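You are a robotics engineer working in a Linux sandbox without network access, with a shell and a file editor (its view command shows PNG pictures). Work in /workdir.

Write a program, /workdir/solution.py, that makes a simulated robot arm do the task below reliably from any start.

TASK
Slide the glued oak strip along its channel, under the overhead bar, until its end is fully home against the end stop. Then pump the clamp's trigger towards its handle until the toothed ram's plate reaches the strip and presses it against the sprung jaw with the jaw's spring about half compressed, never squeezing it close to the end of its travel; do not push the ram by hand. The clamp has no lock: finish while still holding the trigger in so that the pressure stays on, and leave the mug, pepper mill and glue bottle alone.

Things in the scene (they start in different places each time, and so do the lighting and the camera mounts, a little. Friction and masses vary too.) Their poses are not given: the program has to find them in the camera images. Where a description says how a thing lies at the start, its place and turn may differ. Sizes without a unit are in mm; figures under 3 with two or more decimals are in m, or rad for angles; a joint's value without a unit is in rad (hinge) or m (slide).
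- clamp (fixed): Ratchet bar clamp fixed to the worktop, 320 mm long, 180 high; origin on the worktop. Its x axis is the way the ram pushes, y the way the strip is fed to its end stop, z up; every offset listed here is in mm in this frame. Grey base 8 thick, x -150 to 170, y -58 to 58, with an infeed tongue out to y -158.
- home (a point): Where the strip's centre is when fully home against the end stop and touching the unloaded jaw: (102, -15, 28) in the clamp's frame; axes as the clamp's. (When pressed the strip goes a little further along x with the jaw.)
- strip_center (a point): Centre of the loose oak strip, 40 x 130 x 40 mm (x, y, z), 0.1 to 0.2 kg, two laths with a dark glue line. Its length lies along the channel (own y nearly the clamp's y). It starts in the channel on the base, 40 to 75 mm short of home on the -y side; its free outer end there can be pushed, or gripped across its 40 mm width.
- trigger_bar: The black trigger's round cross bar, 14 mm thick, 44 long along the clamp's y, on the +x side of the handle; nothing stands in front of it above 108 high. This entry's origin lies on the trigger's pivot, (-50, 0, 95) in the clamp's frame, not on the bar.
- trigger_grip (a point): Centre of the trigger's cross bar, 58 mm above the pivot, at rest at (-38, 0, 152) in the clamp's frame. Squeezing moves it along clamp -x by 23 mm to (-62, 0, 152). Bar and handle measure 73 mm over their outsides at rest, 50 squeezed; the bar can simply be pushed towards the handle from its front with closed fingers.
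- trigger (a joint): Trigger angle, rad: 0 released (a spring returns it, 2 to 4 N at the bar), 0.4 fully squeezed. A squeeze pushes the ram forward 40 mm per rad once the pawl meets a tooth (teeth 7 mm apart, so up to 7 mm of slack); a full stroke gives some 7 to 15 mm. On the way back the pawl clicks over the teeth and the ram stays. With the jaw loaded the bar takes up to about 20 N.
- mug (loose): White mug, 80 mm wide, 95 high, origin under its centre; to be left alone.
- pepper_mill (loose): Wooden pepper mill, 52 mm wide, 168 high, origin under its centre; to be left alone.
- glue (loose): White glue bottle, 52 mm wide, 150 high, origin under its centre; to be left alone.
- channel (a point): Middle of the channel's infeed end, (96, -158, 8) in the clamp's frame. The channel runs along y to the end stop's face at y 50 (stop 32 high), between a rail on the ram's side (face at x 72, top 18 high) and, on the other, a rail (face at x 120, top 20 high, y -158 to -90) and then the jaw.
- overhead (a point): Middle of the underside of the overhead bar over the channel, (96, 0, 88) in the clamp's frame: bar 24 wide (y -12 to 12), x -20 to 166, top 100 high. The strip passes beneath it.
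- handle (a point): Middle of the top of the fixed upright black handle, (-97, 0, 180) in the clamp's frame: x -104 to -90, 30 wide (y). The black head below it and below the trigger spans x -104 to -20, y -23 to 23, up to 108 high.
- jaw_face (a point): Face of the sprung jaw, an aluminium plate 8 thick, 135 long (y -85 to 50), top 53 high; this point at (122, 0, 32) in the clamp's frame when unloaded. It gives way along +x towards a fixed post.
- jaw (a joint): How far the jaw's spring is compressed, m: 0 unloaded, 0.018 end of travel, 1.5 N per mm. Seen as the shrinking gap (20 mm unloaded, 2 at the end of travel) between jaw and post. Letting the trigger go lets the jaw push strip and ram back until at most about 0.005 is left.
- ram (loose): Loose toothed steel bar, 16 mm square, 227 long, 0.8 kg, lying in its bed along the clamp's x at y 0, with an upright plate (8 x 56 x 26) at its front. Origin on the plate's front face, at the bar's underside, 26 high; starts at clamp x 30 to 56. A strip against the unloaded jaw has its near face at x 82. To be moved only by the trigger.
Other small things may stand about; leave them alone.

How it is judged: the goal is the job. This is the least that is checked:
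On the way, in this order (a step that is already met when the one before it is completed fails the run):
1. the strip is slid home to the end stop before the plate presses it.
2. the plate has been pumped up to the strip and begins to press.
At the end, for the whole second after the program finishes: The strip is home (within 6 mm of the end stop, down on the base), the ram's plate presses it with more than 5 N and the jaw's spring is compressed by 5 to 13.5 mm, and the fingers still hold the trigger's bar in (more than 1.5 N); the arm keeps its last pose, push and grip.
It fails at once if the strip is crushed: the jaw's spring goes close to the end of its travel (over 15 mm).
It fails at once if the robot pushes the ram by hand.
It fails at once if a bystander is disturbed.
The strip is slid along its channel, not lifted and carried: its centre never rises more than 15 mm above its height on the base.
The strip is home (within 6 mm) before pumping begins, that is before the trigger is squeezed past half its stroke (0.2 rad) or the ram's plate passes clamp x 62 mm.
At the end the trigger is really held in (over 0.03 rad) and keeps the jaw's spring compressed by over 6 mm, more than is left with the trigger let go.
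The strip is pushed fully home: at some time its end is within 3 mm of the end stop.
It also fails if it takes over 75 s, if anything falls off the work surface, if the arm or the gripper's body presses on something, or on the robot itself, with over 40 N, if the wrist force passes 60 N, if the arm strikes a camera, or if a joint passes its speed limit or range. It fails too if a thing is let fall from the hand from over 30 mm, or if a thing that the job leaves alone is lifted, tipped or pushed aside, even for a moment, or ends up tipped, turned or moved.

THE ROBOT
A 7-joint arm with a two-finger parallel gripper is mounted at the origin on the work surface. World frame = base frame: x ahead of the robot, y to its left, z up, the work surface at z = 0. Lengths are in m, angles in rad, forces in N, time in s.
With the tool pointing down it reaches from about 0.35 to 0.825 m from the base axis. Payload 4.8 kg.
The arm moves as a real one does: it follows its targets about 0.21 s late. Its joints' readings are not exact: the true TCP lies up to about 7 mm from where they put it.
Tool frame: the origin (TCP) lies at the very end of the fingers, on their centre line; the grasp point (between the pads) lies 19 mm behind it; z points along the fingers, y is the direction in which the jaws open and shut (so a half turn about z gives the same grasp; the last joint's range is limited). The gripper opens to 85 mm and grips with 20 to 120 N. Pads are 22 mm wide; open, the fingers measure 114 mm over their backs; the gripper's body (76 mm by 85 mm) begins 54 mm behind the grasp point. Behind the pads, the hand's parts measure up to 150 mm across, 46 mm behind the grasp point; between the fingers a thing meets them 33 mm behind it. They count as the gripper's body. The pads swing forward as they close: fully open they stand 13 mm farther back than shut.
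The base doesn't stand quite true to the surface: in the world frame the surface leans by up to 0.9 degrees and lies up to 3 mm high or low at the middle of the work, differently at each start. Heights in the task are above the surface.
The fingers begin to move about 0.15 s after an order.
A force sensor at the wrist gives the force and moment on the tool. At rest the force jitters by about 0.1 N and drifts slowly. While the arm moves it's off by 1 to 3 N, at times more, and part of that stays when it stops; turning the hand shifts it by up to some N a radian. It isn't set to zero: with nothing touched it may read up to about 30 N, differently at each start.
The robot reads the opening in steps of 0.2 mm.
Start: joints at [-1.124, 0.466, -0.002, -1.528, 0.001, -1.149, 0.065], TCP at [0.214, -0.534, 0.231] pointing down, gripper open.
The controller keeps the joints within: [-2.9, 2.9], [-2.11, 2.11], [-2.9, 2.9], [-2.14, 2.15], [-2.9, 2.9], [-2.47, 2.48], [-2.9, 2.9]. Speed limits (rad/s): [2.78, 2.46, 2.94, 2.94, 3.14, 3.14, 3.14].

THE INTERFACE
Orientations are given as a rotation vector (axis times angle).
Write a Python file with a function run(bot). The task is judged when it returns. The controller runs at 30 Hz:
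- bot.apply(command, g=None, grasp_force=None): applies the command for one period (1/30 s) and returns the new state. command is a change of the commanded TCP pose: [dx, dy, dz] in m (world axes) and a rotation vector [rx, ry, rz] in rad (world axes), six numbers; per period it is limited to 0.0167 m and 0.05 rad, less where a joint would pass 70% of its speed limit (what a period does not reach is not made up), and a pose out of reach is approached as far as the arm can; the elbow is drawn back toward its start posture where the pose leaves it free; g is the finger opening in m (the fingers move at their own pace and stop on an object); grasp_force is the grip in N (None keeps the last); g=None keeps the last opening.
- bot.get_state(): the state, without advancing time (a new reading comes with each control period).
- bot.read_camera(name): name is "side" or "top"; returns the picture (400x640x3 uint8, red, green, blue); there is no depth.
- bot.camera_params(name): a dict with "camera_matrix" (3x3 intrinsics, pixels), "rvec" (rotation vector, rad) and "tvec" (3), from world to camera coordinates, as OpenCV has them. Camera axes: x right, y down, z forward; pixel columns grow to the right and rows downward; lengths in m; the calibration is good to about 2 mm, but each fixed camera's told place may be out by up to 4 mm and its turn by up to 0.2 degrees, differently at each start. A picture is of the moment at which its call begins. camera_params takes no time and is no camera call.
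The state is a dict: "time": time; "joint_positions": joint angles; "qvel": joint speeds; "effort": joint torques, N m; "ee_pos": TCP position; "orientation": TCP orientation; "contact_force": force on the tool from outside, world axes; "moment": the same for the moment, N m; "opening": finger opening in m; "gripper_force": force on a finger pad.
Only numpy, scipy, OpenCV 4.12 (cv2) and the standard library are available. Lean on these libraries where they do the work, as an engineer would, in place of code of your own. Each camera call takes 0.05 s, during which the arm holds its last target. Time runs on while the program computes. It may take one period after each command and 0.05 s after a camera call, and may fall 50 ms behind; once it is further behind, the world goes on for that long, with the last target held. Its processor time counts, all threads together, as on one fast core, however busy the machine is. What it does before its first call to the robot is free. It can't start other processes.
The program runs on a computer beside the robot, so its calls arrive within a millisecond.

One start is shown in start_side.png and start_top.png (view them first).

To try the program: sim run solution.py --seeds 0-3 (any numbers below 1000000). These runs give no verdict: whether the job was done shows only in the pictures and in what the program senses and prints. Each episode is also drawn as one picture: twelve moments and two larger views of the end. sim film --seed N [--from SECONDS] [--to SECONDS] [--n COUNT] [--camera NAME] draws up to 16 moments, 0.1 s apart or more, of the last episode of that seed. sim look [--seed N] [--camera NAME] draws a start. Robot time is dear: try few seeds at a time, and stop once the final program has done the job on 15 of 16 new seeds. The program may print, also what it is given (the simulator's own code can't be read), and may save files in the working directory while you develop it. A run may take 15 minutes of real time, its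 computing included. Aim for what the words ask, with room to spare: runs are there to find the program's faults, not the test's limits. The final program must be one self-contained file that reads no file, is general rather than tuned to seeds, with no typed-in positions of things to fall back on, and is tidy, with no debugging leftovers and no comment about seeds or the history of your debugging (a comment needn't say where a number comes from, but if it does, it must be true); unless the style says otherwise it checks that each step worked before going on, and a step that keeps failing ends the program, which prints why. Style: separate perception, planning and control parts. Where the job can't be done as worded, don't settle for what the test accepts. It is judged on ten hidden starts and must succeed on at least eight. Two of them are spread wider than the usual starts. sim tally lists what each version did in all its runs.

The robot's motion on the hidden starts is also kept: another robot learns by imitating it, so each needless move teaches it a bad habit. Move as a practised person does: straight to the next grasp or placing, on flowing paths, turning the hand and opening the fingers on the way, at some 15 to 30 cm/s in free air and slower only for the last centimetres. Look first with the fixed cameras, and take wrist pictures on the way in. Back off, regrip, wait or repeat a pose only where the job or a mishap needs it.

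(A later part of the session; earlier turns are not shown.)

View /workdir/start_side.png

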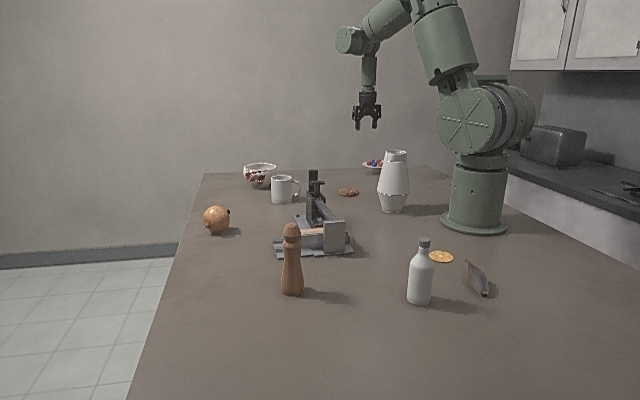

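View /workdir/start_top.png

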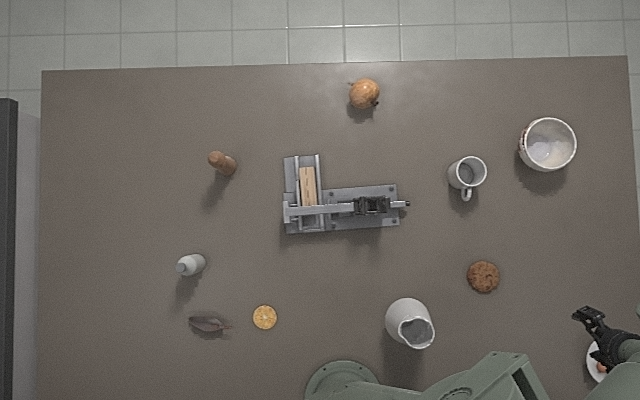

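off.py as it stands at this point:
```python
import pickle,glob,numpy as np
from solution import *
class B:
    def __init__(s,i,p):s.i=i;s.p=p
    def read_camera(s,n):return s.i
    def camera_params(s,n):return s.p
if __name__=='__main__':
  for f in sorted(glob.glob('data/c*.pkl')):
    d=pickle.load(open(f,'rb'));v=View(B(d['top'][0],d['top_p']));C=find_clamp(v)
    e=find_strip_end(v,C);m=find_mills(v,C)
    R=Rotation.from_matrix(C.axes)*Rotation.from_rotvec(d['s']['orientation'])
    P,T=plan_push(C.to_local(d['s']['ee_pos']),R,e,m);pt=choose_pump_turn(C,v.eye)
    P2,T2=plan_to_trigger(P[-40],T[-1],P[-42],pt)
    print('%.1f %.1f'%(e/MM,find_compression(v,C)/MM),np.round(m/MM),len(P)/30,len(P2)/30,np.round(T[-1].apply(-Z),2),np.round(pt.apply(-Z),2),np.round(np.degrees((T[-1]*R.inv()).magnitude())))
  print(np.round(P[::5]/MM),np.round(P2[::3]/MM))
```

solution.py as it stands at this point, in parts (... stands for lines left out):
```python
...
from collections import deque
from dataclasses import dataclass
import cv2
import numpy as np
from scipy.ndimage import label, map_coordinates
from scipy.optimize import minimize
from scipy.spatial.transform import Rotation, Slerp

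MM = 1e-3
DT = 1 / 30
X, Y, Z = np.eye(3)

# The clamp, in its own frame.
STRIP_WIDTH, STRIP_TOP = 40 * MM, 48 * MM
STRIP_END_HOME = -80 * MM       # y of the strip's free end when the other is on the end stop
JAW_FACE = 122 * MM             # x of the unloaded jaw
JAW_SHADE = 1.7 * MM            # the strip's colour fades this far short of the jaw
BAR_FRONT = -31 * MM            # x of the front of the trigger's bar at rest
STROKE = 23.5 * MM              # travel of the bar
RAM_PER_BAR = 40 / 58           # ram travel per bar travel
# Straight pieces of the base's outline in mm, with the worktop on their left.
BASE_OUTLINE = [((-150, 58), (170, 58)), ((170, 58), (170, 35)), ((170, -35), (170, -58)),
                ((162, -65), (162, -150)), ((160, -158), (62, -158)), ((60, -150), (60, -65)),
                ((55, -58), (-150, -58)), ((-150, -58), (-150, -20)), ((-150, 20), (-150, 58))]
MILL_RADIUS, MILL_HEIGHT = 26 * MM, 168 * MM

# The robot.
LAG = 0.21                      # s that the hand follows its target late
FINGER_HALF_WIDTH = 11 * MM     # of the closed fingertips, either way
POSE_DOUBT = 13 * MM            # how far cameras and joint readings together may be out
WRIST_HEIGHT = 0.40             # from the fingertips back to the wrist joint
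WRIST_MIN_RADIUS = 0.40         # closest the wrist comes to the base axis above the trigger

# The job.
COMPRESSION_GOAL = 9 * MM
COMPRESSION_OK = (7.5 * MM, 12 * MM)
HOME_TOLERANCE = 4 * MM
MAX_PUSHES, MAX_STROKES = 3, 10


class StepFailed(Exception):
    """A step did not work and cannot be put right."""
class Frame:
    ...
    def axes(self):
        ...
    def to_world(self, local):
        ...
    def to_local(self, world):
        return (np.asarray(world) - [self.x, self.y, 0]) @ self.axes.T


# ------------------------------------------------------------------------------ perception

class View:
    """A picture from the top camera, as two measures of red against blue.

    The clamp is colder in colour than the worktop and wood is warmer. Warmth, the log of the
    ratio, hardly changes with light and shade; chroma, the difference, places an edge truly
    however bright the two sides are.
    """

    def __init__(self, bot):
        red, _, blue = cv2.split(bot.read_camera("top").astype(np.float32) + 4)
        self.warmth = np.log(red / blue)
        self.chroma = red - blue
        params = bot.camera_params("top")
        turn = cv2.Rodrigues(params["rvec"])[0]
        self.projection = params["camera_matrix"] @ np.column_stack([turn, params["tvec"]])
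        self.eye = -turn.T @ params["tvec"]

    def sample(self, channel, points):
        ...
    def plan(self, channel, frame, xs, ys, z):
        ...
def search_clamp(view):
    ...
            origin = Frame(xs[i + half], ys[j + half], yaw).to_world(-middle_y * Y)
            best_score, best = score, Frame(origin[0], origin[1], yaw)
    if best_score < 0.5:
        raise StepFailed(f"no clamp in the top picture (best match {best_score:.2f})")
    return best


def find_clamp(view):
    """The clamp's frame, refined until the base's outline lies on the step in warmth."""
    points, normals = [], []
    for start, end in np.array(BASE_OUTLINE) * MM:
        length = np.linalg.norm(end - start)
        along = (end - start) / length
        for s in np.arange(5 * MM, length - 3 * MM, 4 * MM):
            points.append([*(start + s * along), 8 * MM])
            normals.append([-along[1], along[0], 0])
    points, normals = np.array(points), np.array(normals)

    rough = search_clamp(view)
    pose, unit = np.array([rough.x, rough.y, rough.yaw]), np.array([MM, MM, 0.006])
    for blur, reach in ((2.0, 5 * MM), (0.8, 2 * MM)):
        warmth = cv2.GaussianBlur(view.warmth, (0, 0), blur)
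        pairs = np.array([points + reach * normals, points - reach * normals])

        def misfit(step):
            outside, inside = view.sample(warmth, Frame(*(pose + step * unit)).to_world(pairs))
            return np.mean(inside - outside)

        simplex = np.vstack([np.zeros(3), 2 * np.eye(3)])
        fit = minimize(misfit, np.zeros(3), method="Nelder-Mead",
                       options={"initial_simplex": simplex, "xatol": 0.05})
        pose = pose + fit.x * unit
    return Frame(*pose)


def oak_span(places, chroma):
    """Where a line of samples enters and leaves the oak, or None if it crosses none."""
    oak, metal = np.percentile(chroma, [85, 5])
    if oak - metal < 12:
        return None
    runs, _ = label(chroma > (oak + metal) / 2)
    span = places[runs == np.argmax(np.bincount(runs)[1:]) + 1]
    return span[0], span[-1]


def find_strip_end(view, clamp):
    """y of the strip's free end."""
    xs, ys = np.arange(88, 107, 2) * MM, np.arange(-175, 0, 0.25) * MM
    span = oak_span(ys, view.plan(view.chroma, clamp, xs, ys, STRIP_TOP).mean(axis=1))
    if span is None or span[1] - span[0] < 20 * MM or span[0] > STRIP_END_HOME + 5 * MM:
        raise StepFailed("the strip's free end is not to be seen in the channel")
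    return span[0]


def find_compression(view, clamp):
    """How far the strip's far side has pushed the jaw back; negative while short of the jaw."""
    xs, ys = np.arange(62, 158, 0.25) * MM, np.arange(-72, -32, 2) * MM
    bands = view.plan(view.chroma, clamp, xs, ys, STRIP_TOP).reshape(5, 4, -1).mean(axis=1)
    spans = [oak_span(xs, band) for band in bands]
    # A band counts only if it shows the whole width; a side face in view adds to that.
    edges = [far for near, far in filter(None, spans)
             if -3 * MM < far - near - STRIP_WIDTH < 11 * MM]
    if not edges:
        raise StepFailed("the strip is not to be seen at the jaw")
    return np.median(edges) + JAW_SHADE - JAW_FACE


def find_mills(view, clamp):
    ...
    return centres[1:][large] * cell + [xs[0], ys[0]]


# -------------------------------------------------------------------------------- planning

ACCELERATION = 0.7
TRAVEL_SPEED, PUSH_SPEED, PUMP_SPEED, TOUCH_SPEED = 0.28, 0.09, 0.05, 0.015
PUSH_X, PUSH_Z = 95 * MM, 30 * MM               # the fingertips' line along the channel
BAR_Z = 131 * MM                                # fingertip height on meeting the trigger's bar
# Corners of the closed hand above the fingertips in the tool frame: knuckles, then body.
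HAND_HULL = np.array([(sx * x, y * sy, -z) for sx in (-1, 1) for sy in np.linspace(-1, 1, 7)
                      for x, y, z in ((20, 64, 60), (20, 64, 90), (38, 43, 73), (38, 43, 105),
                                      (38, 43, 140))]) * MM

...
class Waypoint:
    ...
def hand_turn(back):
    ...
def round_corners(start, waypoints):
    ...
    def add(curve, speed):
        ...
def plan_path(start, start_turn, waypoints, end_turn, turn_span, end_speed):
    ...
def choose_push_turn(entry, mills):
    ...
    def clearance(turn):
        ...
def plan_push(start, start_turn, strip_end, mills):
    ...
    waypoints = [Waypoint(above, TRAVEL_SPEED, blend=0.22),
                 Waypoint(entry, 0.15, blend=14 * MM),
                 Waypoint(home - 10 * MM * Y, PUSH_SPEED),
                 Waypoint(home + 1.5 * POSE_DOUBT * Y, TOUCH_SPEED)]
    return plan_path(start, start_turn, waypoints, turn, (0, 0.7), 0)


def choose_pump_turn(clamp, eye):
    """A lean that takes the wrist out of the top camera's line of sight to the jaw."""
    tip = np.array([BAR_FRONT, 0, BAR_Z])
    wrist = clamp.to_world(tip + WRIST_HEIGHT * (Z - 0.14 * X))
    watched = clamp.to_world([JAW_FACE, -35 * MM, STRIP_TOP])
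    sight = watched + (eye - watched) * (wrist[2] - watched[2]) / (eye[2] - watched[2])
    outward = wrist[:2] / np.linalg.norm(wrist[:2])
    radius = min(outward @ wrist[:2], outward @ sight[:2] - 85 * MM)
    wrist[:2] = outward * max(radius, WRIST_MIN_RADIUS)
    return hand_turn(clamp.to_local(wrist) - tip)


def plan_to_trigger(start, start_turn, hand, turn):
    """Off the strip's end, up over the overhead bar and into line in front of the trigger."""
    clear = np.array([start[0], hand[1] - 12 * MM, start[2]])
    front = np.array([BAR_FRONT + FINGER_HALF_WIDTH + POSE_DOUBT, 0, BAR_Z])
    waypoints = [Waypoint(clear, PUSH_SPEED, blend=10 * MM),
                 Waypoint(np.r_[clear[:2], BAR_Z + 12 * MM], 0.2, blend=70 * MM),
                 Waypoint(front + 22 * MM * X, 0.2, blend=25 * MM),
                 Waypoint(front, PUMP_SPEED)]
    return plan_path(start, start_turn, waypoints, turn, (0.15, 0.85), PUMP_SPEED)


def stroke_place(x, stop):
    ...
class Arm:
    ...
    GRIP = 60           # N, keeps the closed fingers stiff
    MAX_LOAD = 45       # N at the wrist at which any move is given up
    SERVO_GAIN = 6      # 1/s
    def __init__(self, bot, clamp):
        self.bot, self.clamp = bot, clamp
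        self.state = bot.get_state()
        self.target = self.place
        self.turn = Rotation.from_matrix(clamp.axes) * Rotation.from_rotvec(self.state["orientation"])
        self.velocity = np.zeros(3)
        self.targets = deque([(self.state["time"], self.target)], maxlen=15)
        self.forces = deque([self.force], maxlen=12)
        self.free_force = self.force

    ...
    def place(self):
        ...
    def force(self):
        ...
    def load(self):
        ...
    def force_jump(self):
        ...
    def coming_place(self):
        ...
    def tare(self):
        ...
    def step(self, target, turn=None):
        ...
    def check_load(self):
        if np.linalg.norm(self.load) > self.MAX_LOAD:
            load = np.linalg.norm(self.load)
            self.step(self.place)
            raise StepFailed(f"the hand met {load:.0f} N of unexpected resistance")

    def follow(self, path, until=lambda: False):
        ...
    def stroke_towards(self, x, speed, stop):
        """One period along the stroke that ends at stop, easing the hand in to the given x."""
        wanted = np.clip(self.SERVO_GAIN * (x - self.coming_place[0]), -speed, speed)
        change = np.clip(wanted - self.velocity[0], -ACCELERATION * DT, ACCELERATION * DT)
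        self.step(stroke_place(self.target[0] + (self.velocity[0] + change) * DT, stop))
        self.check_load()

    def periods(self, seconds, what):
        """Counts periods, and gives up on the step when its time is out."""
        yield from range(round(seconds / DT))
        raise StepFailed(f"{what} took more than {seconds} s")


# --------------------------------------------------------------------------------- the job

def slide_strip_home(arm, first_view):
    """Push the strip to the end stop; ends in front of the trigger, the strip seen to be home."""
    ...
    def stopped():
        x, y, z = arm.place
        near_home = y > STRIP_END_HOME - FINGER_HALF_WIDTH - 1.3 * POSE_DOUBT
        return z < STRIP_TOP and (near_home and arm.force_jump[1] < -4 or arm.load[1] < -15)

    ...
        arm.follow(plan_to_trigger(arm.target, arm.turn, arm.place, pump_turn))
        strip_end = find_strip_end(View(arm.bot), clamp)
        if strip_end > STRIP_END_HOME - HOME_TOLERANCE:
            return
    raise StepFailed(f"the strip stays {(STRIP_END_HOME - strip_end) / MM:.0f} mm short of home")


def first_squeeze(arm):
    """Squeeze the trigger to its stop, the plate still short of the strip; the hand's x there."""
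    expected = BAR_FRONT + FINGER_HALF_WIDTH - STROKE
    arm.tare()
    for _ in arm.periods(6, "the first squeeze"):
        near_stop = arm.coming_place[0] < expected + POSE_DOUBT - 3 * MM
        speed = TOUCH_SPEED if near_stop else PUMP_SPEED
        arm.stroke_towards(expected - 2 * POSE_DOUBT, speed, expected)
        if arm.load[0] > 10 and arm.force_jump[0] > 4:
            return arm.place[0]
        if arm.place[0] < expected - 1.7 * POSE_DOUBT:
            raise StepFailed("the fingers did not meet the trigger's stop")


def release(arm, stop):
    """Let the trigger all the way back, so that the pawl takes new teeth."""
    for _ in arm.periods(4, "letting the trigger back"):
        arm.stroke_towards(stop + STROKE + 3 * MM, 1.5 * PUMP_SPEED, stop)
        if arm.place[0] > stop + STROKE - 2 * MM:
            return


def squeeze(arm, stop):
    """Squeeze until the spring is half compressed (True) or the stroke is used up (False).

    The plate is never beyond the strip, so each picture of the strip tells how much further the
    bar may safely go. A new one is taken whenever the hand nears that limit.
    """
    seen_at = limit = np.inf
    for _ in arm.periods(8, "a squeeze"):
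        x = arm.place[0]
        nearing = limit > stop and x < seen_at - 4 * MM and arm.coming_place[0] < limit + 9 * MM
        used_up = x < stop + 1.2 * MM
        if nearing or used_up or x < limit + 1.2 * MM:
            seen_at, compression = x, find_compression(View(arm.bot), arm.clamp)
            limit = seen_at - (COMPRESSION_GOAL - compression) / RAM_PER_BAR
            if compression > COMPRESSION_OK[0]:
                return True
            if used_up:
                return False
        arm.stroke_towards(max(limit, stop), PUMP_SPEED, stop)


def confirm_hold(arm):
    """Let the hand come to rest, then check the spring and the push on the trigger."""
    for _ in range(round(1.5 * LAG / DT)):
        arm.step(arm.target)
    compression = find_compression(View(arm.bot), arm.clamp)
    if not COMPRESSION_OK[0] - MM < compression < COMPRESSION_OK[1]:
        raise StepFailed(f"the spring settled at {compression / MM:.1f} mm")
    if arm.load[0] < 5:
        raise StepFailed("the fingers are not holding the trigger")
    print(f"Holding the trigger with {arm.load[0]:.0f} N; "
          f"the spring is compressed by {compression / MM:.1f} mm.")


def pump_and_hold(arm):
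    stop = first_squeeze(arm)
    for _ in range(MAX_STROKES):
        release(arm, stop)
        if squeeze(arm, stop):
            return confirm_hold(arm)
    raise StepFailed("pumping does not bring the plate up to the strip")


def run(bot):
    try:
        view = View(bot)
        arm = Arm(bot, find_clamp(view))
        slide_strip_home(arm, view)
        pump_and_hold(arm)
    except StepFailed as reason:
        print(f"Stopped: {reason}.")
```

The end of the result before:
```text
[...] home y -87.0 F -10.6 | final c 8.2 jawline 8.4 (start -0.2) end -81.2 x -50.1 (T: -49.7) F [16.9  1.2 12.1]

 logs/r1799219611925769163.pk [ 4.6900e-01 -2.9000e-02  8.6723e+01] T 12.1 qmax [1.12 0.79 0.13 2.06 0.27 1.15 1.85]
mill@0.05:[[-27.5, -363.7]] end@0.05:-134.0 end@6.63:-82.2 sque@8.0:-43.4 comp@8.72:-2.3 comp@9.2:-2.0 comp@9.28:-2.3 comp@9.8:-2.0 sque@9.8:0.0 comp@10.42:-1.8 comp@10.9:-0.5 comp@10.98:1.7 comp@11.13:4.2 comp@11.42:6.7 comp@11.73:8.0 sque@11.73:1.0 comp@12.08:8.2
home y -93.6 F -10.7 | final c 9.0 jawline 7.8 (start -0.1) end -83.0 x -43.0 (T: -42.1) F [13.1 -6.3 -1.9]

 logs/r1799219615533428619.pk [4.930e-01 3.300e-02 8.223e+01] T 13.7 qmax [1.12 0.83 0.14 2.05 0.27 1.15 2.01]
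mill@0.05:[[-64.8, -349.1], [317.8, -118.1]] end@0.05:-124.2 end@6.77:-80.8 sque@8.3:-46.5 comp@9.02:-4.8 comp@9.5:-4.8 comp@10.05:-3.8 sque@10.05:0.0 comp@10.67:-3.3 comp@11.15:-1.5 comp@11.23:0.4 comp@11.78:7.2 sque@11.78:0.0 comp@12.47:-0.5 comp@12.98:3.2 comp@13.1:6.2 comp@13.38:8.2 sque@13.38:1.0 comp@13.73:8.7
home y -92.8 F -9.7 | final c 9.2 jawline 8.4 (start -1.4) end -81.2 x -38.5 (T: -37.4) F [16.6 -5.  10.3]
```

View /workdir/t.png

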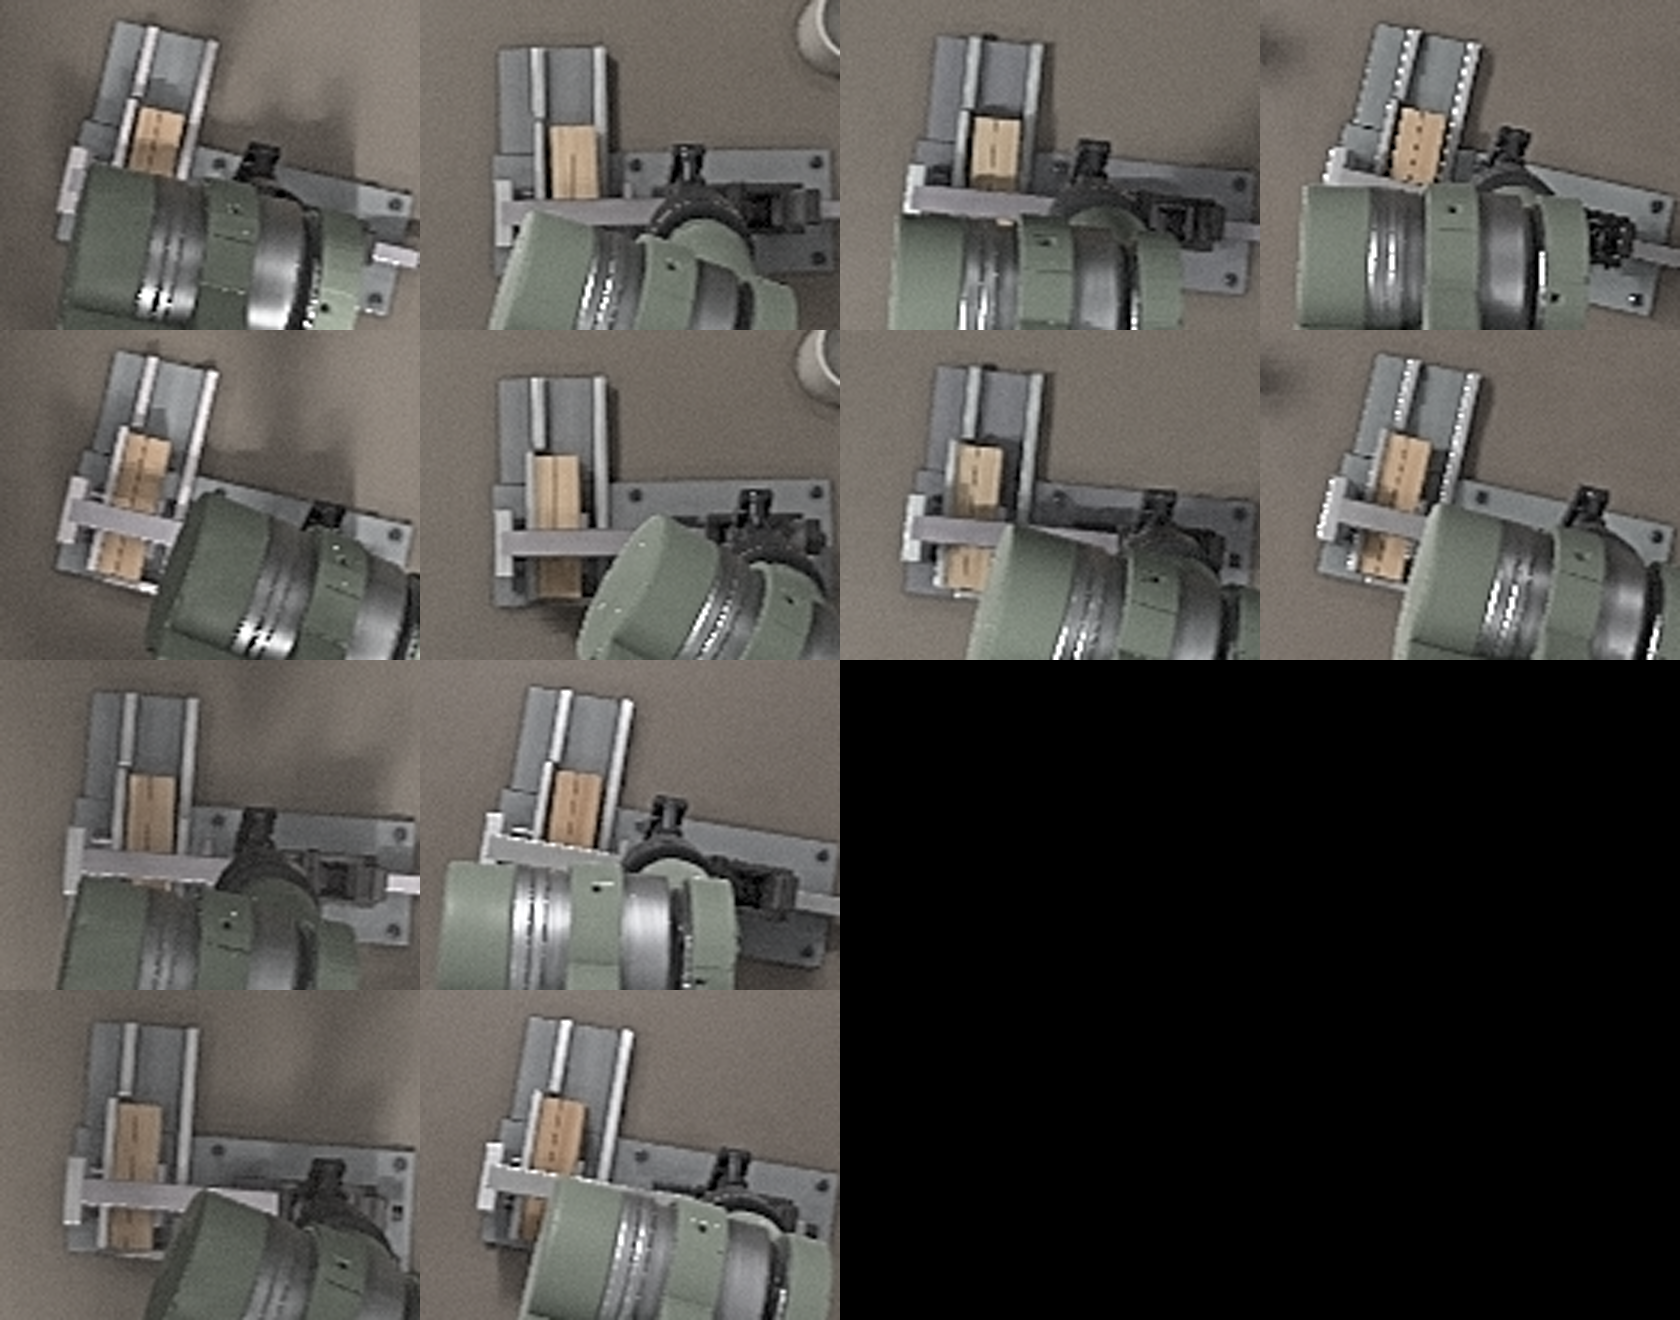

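```bash
cd /workdir; python3 - <<'E'
s=open('solution.py').read()
def rep(a,b):
    global s
    assert s.count(a)==1,a
    s=s.replace(a,b)
rep('''    """A picture from the top camera, as two measures of red against blue.
''','''    """A picture from the top camera, as brightness and two measures of red against blue.
''')
rep("        red, _, blue = cv2.split(bot.read_camera(\"top\").astype(np.float32) + 4)\n","        red, green, blue = cv2.split(bot.read_camera(\"top\").astype(np.float32) + 4)\n        self.brightness = np.log(red + green + blue)\n")
rep("MILL_RADIUS, MILL","SCREWS = [(-135, -45), (-135, 45), (35, -45), (35, 45)]     # dark heads on the base, mm\nMILL_RADIUS, MILL")
a=s.index("def find_clamp");b=s.index("def oak_span")
s=s[:a]+'''def refine_frame(view, frame, channel, blur, high, low):
    """The nearby frame in which the channel is highest at the high points against the low ones."""
    smooth, pairs = cv2.GaussianBlur(channel, (0, 0), blur), np.array([high, low])
    start, unit = np.array([frame.x, frame.y, frame.yaw]), np.array([MM, MM, 0.006])

    def misfit(step):
        at_high, at_low = view.sample(smooth, Frame(*(start + step * unit)).to_world(pairs))
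        return np.mean(at_low - at_high)

    simplex = np.vstack([np.zeros(3), 2 * np.eye(3)])
    fit = minimize(misfit, np.zeros(3), method="Nelder-Mead",
                   options={"initial_simplex": simplex, "xatol": 0.05})
    return Frame(*(start + fit.x * unit))


def find_clamp(view):
    """The clamp's frame: found roughly, then fitted to the base's outline, then to its screws."""
    outline, normals = [], []
    for start, end in np.array(BASE_OUTLINE) * MM:
        length = np.linalg.norm(end - start)
        along = (end - start) / length
        for s in np.arange(5 * MM, length - 3 * MM, 4 * MM):
            outline.append([*(start + s * along), BASE_TOP])
            normals.append([-along[1], along[0], 0])
    outline, normals = np.array(outline), np.array(normals)
    frame = search_clamp(view)
    for blur, reach in ((2.0, 5 * MM), (0.8, 2 * MM)):
        frame = refine_frame(view, frame, view.warmth, blur,
                             outline + reach * normals, outline - reach * normals)

    angles = np.linspace(0, 2 * np.pi, 16, endpoint=False)
    ring = np.column_stack([np.cos(angles), np.sin(angles), np.zeros_like(angles)])
    screws = np.array([[(x * MM, y * MM, BASE_TOP)] for x, y in SCREWS])
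    return refine_frame(view, frame, view.brightness, 0.6,
                        screws + 7 * MM * ring, screws + 4 * MM * ring)


'''+s[b:]
rep("STRIP_WIDTH, STRIP_TOP =","BASE_TOP = 8 * MM\nSTRIP_WIDTH, STRIP_TOP =")
open('solution.py','w').write(s)
E
python3 an.py 8 | grep home
cat > g.py <<'E'
from off import *
o=[]
for f in sorted(glob.glob('logs/*.pk'))[-8:]:
    L,pics,p,ev,T=pickle.load(open(f,'rb'));v0=View(B(pics[0][2],p));C=find_clamp(v0);turn=choose_pump_turn(C,v0.eye)
    t,ee,img=pics[2];k=C.to_local(ee)+turn.apply([0,-60,-75])*MM*1
    k2=C.to_local(ee)+turn.apply([0,60,-75])*MM;k=k if k[1]<k2[1] else k2
    xs=k[0]+np.arange(-50,50,.25)*MM;ys=k[1]+np.arange(-40,60,.25)*MM
    im=np.dstack([v0.plan(img[...,c].astype(np.float32),C,xs,ys,k[2]) for c in(2,1,0)]);im=np.clip(im*1.8,0,255).astype(np.uint8).copy()
    cv2.line(im,(200,0),(200,400),(0,255,0));cv2.putText(im,str([e[2] for e in ev if e[0]=='first_squeeze']),(5,20),0,.7,(0,0,255),2);o.append(im)
cv2.imwrite('t.png',np.vstack([np.hstack(o[:4]),np.hstack(o[4:])]))
E
python3 g.py
```

View /workdir/t.png

```text
home y -91.5 F -9.6 | final c 11.5 jawline 10.4 (start 0.4) end -81.0 x -45.3 (T: -45.5) F [ 14.7 -13.7   4.6]
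home y -88.6 F -13.1 | final c 11.5 jawline 11.1 (start 0.6) end -82.0 x -41.8 (T: -41.5) F [19.1  9.2 22.6]
home y -93.3 F -10.0 | final c 9.7 jawline 8.1 (start 0.6) end -81.5 x -41.4 (T: -41.1) F [ 14.1 -12.8   6.6]
home y -87.8 F -11.7 | final c 9.2 jawline 8.2 (start 1.0) end -79.8 x -43.0 (T: -43.4) F [10.4  2.1  6.7]
home y -91.0 F -10.8 | final c 10.0 jawline 9.7 (start 0.3) end -80.8 x -38.9 (T: -38.9) F [14.6 -6.3  8.4]
home y -87.0 F -10.6 | final c 9.7 jawline 10.0 (start 1.4) end -81.2 x -48.6 (T: -48.1) F [16.9  1.2 12.1]
home y -92.3 F -10.7 | final c 10.0 jawline 8.8 (start 0.9) end -81.5 x -42.1 (T: -41.2) F [13.1 -6.3 -1.9]
home y -93.2 F -9.7 | final c 10.7 jawline 9.8 (start -0.0) end -81.5 x -37.0 (T: -36.0) F [16.6 -5.  10.3]
```

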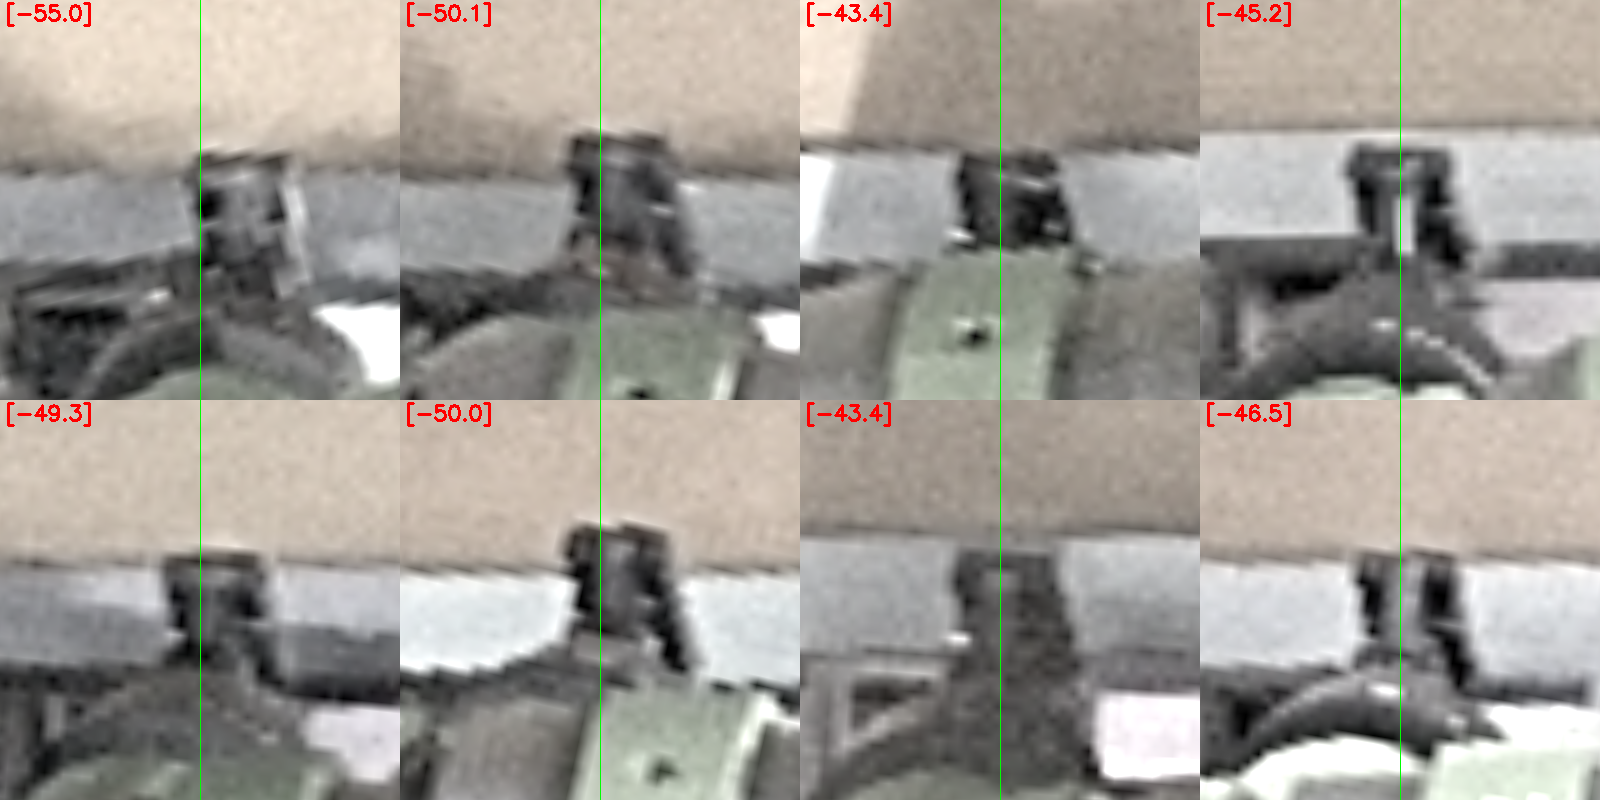

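```bash
cd /workdir; python3 - <<'E'
s=open('solution.py').read()
def rep(a,b):
    global s
    assert s.count(a)==1,a
    s=s.replace(a,b)
rep("np.median(edges) + JAW_SHADE - JAW_FACE","np.median(edges) - JAW_FACE")
rep("JAW_SHADE = 1.7 * MM            # the strip's colour fades this far short of the jaw\n","")
rep("PUSH_Z = 95","PUSH_Z = 94")
rep("WRIST_MIN_RADIUS = 0.40 ","WRIST_MIN_RADIUS = 0.39 ")
rep("COMPRESSION_OK = (7.5 * MM, 12 * MM)","COMPRESSION_OK = (7 * MM, 12 * MM)")
rep("np.arange(-72, -32, 2)","np.arange(-74, -35, 2)")
rep("span[1] - span[0] < 20 * MM","span[1] - span[0] < 15 * MM")
a=s.index("def choose_pump_turn");b=s.index("def plan_to_trigger")
s=s[:a]+'''def choose_pump_turn(clamp, eye):
    """A lean that takes the wrist out of the top camera's line of sight to the jaw.

    The wrist goes back towards the base, and further over the handle where it cannot.
    """
    tip = np.array([BAR_FRONT, 0, BAR_Z])
    watched = clamp.to_world([JAW_FACE, -35 * MM, STRIP_TOP])
    for lean in np.radians([8, 11, 14]):
        wrist = clamp.to_world(tip + WRIST_HEIGHT * (Z - np.tan(lean) * X))
        sight = watched + (eye - watched) * (wrist[2] - watched[2]) / (eye[2] - watched[2])
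        outward = wrist[:2] / np.linalg.norm(wrist[:2])
        radius = min(outward @ wrist[:2], outward @ sight[:2] - 85 * MM)
        if radius > WRIST_MIN_RADIUS - 30 * MM:
            break
    wrist[:2] = outward * max(radius, WRIST_MIN_RADIUS)
    return hand_turn(clamp.to_local(wrist) - tip)


'''+s[b:]
rep('''    def periods(self, seconds, what):
        """Counts periods, and gives up on the step when its time is out."""
        yield from range(round(seconds / DT))
        raise StepFailed(f"{what} took more than {seconds} s")
''','''
def periods(seconds, what):
    """Counts control periods, and gives up on the step when its time is out."""
    yield from range(round(seconds / DT))
    raise StepFailed(f"{what} took more than {seconds} s")
''')
s=s.replace("arm.periods(","periods(")
rep('''        if np.linalg.norm(self.load) > self.MAX_LOAD:
            load = np.linalg.norm(self.load)
''','''        load = np.linalg.norm(self.load)
        if load > self.MAX_LOAD:
''')
rep("        x, y, z = arm.place","        _, y, z = arm.place")
rep('''        return z < STRIP_TOP and (near_home and arm.force_jump[1] < -4 or arm.load[1] < -15)''','''        on_stop = near_home and arm.force_jump[1] < -4
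        jammed = arm.load[1] < -15
        return z < STRIP_TOP and (on_stop or jammed)''')
rep('''        self.turn = Rotation.from_matrix(clamp.axes) * Rotation.from_rotvec(self.state["orientation"])''','''        orientation = Rotation.from_rotvec(self.state["orientation"])
        self.turn = Rotation.from_matrix(clamp.axes) * orientation''')
a=s.index("def first_squeeze");b=s.index("def release")
s=s[:a]+'''def first_squeeze(arm):
    """Squeeze the trigger to its stop, the plate still short of the strip; the hand's x there."""
    expected = BAR_FRONT + FINGER_HALF_WIDTH - STROKE
    arm.tare()
    met_bar = arm.place[0]
    for _ in periods(8, "the first squeeze"):
        slow_from = max(expected + 10 * MM, met_bar - STROKE + 6 * MM)
        speed = TOUCH_SPEED if arm.coming_place[0] < slow_from else PUMP_SPEED
        arm.stroke_towards(expected - 2 * POSE_DOUBT, speed, expected)
        x, push = arm.place[0], arm.load[0]
        if push < 1.2:
            met_bar = x
        # The pawl meeting a tooth is felt too, but earlier in the stroke and more gently.
        past_pawl = x < met_bar - 0.7 * STROKE
        if push > 18 or (past_pawl and push > 9 and arm.force_jump[0] > 4):
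            return x
        if x < expected - 1.7 * POSE_DOUBT:
            raise StepFailed("the fingers did not meet the trigger's stop")


'''+s[b:]
a=s.index("def squeeze");b=s.index("def run")
s=s[:a]+'''def squeeze(arm, stop):
    """Squeeze until the spring is nearly half compressed or the stroke is used up.

    The plate is never beyond the strip, so each picture of the strip gives an x up to which the
    hand may safely go; a new one is taken whenever the hand nears that limit. Returns the last
    limit and compression seen.
    """
    seen_at = limit = np.inf
    for _ in periods(8, "a squeeze"):
        x = arm.place[0]
        nearing = limit > stop and x < seen_at - 4 * MM and arm.coming_place[0] < limit + 9 * MM
        used_up = x < stop + 1.5 * MM
        if nearing or used_up or x < limit + 1.5 * MM:
            seen_at, compression = x, find_compression(View(arm.bot), arm.clamp)
            limit = seen_at - (COMPRESSION_GOAL - compression) / RAM_PER_BAR
            if used_up or compression > COMPRESSION_OK[0]:
                return limit, compression
        arm.stroke_towards(max(limit, stop), PUMP_SPEED, stop)


def settle(arm, limit, stop):
    """Ease in to the limit, or firmly onto the stop; the compression once at rest."""
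    for _ in range(round(2.5 * LAG / DT)):
        arm.stroke_towards(max(limit, stop - 0.6 * MM), PUMP_SPEED, stop)
    return find_compression(View(arm.bot), arm.clamp)


def pump_and_hold(arm):
    """Pump until the spring is about half compressed; ends holding the trigger in."""
    stop = first_squeeze(arm)
    for _ in range(MAX_STROKES):
        release(arm, stop)
        limit, compression = squeeze(arm, stop)
        if compression > COMPRESSION_OK[0] - 2 * MM:
            compression = settle(arm, limit, stop)
        if compression > COMPRESSION_OK[0]:
            break
    else:
        raise StepFailed(f"{MAX_STROKES} strokes did not compress the spring enough")
    if compression > COMPRESSION_OK[1]:
        raise StepFailed(f"the spring is compressed too far, by {compression / MM:.1f} mm")
    if arm.load[0] < 5:
        raise StepFailed("the fingers are not holding the trigger")
    print(f"Holding the trigger with {arm.load[0]:.0f} N; "
          f"the spring is compressed by {compression / MM:.1f} mm.")


'''+s[b:]
open('solution.py','w').write(s)
E
sed -i "s/'first_squeeze','squeeze',/'first_squeeze',/" tail.txt
cat solution.py tail.txt > dev.py; sim run dev.py --seeds 8-15 | grep -v drawn; python3 an.py 8
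```

View /workdir/t.png

```text
seed 8: ran (16.73 s)
  peaks (forces smoothed over 0.04 s; joint_speed as a share of its limit): {'wrist_N': 26.77, 'joint_speed': 0.24}
  printed:
    Holding the trigger with 20 N; the spring is compressed by 7.8 mm.
    [-0.00168433  0.55313143  1.25539484]
seed 9: ran (17.82 s)
  peaks (forces smoothed over 0.04 s; joint_speed as a share of its limit): {'wrist_N': 29.53, 'joint_speed': 0.26}
  printed:
    Holding the trigger with 16 N; the spring is compressed by 9.0 mm.
    [0.04067505 0.56321877 1.25334556]
seed 10: ran (15.85 s)
  peaks (forces smoothed over 0.04 s; joint_speed as a share of its limit): {'wrist_N': 22.18, 'joint_speed': 0.29}
  printed:
    Holding the trigger with 16 N; the spring is compressed by 9.0 mm.
    [0.00201865 0.53104812 1.28639401]
seed 11: ran (13.97 s)
  peaks (forces smoothed over 0.04 s; joint_speed as a share of its limit): {'wrist_N': 27.73, 'joint_speed': 0.31}
  printed:
    Holding the trigger with 18 N; the spring is compressed by 9.3 mm.
    [0.04625986 0.55550469 1.25134702]
seed 12: ran (14.9 s)
  peaks (forces smoothed over 0.04 s; joint_speed as a share of its limit): {'wrist_N': 32.41, 'joint_speed': 0.29}
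  printed:
    Holding the trigger with 16 N; the spring is compressed by 8.5 mm.
    [0.01784811 0.55632398 1.24154071]
seed 13: ran (14.82 s)
  peaks (forces smoothed over 0.04 s; joint_speed as a share of its limit): {'wrist_N': 24.19, 'joint_speed': 0.27}
  printed:
    Holding the trigger with 17 N; the spring is compressed by 8.8 mm.
    [0.03706221 0.55129778 1.26939285]
seed 14: ran (16.1 s)
  peaks (forces smoothed over 0.04 s; joint_speed as a share of its limit): {'wrist_N': 24.96, 'joint_speed': 0.24}
  printed:
    Holding the trigger with 15 N; the spring is compressed by 9.0 mm.
    [0.00986909 0.53107701 1.2602179 ]
seed 15: ran (17.23 s)
  peaks (forces smoothed over 0.04 s; joint_speed as a share of its limit): {'wrist_N': 23.29, 'joint_speed': 0.29}
  printed:
    Holding the trigger with 17 N; the spring is compressed by 9.0 mm.
    [0.03666969 0.54458579 1.25147108]
8 run

 logs/r1799219796832291358.pk [4.4500e-01 2.0000e-02 7.6464e+01] T 11.6 qmax [1.12 0.75 0.12 2.08 0.26 1.15 2.06]
mill@0.05:[[-4.4, -379.8]] end@0.05:-121.2 end@6.4:-79.5 sque@7.77:-43.7 comp@8.52:-8.2 comp@9.5:1.0 comp@10.15:0.0 comp@10.7:3.0 comp@10.88:6.3 comp@11.03:8.0 comp@11.62:9.3
home y -95.0 F -10.7 | final c 9.5 jawline 9.0 (start -0.6) end -80.0 x -35.7 (T: -34.9) F [16.8  8.9 13. ]

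 logs/r1799219798533838338.pk [ 0.428 -0.157 79.703] T 13.5 qmax [1.12 0.78 0.1  2.08 0.4  1.15 1.7 ]
mill@0.05:[[151.2, -373.9]] end@0.05:-151.8 end@6.63:-82.0 sque@7.93:-42.9 comp@8.65:-3.0 comp@9.17:-2.7 comp@9.62:-2.7 comp@10.27:-3.0 comp@10.78:-2.7 comp@10.87:-3.0 comp@11.32:0.8 comp@11.97:0.0 comp@12.48:2.3 comp@12.63:5.5 comp@12.92:8.0 comp@13.5:9.0
home y -90.3 F -12.1 | final c 9.0 jawline 9.9 (start 1.0) end -82.2 x -34.4 (T: -34.5) F [16.4 -5.9 -3.9]

 logs/r1799219807802621453.pk [4.6100e-01 7.3000e-02 9.8142e+01] T 14.4 qmax [1.12 0.78 0.19 2.08 0.28 1.15 1.89]
mill@0.05:[[200.5, -267.5]] end@0.05:-140.5 end@7.3:-80.8 sque@8.77:-44.2 comp@9.48:-4.0 comp@9.97:-4.0 comp@10.48:-4.5 comp@11.13:-4.0 comp@11.58:-4.2 comp@12.17:-4.2 comp@12.78:-4.0 comp@13.27:-2.0 comp@13.35:0.5 comp@13.8:7.0 comp@14.38:7.8
home y -90.1 F -12.3 | final c 7.8 jawline 7.8 (start -0.0) end -81.5 x -44.5 (T: -44.5) F [ 22.1  -9.9 -13.1]

 logs/r1799219814551939782.pk [5.070e-01 1.500e-02 9.777e+01] T 15.5 qmax [1.12 0.81 0.17 2.06 0.28 1.15 1.78]
mill@0.05:[[301.7, -227.6]] end@0.05:-122.5 end@7.3:-80.5 sque@8.87:-46.0 comp@9.58:-3.0 comp@10.07:-3.0 comp@10.55:-3.0 comp@11.2:-3.0 comp@11.65:-3.0 comp@11.73:-3.2 comp@12.15:-3.2 comp@12.73:-3.0 comp@13.18:-3.2 comp@13.63:2.3 comp@14.25:2.0 comp@14.73:4.0 comp@14.88:7.0 comp@15.47:9.0
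home y -84.5 F -11.4 | final c 9.0 jawline 9.4 (start 1.5) end -80.8 x -35.6 (T: -35.6) F [ 14.9 -14.2  -0.6]

 logs/r1799219845801506134.pk [ 5.3400e-01 -2.7000e-02  8.0597e+01] T 12.6 qmax [1.12 0.93 0.16 2.   0.27 1.23 1.92]
mill@0.05:[[1.4, -302.0], [326.6, -122.0]] end@0.05:-147.2 end@7.13:-80.5 sque@8.8:-47.6 comp@9.52:-6.5 comp@10.53:0.5 comp@11.15:0.0 comp@11.63:2.5 comp@11.75:6.0 comp@11.97:8.3 comp@12.55:8.5
home y -90.6 F -10.6 | final c 9.0 jawline 9.2 (start -0.5) end -80.8 x -40.0 (T: -39.2) F [ 18.9 -16.9  14.2]

 logs/r1799219846493607558.pk [5.2100e-01 8.2000e-02 8.3148e+01] T 12.5 qmax [1.12 0.88 0.18 1.93 0.23 1.19 2.07]
mill@0.05:[[-91.1, -328.1], [305.6, -93.7]] end@0.05:-122.2 end@7.13:-81.0 sque@8.77:-47.1 comp@9.48:-6.0 comp@9.97:-5.7 comp@10.48:1.0 comp@11.1:0.0 comp@11.62:3.5 comp@11.77:6.8 comp@11.88:8.0 comp@12.47:8.8
home y -90.1 F -11.0 | final c 9.5 jawline 11.4 (start 1.2) end -81.2 x -39.6 (T: -38.1) F [16.8  3.6 -0.5]

 logs/r1799219859808495896.pk [4.64000e-01 1.80000e-02 1.00425e+02] T 13.8 qmax [1.12 0.75 0.17 2.09 0.28 1.15 1.77]
mill@0.05:[[323.3, -288.8]] end@0.05:-136.2 end@6.93:-81.5 sque@8.6:-47.8 comp@9.32:-4.5 comp@9.8:-4.5 comp@10.28:-4.5 comp@10.9:-4.2 comp@11.38:-4.5 comp@11.8:1.0 comp@12.42:-0.5 comp@12.9:2.8 comp@13.02:6.0 comp@13.17:8.0 comp@13.75:9.0
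home y -92.5 F -13.8 | final c 9.0 jawline 9.9 (start 0.5) end -81.8 x -39.5 (T: -39.5) F [ 15.7 -11.9  -7.9]

 logs/r1799219878354562882.pk [ 0.474  0.121 76.867] T 14.9 qmax [1.12 0.87 0.17 2.   0.24 1.18 2.22]
mill@0.05:[[-88.0, -379.3], [253.7, -131.2]] end@0.05:-151.2 end@7.13:-80.8 sque@8.97:-50.3 comp@9.72:-5.0 comp@10.27:-5.2 comp@10.72:-5.0 comp@11.43:-5.0 comp@12.02:-5.0 comp@12.43:1.0 comp@13.15:0.3 comp@13.77:2.8 comp@13.95:5.8 comp@14.3:7.8 comp@14.88:9.0
home y -95.1 F -11.5 | final c 9.5 jawline 9.3 (start -0.6) end -81.8 x -42.6 (T: -42.0) F [16.8  8.1  6.8]
```

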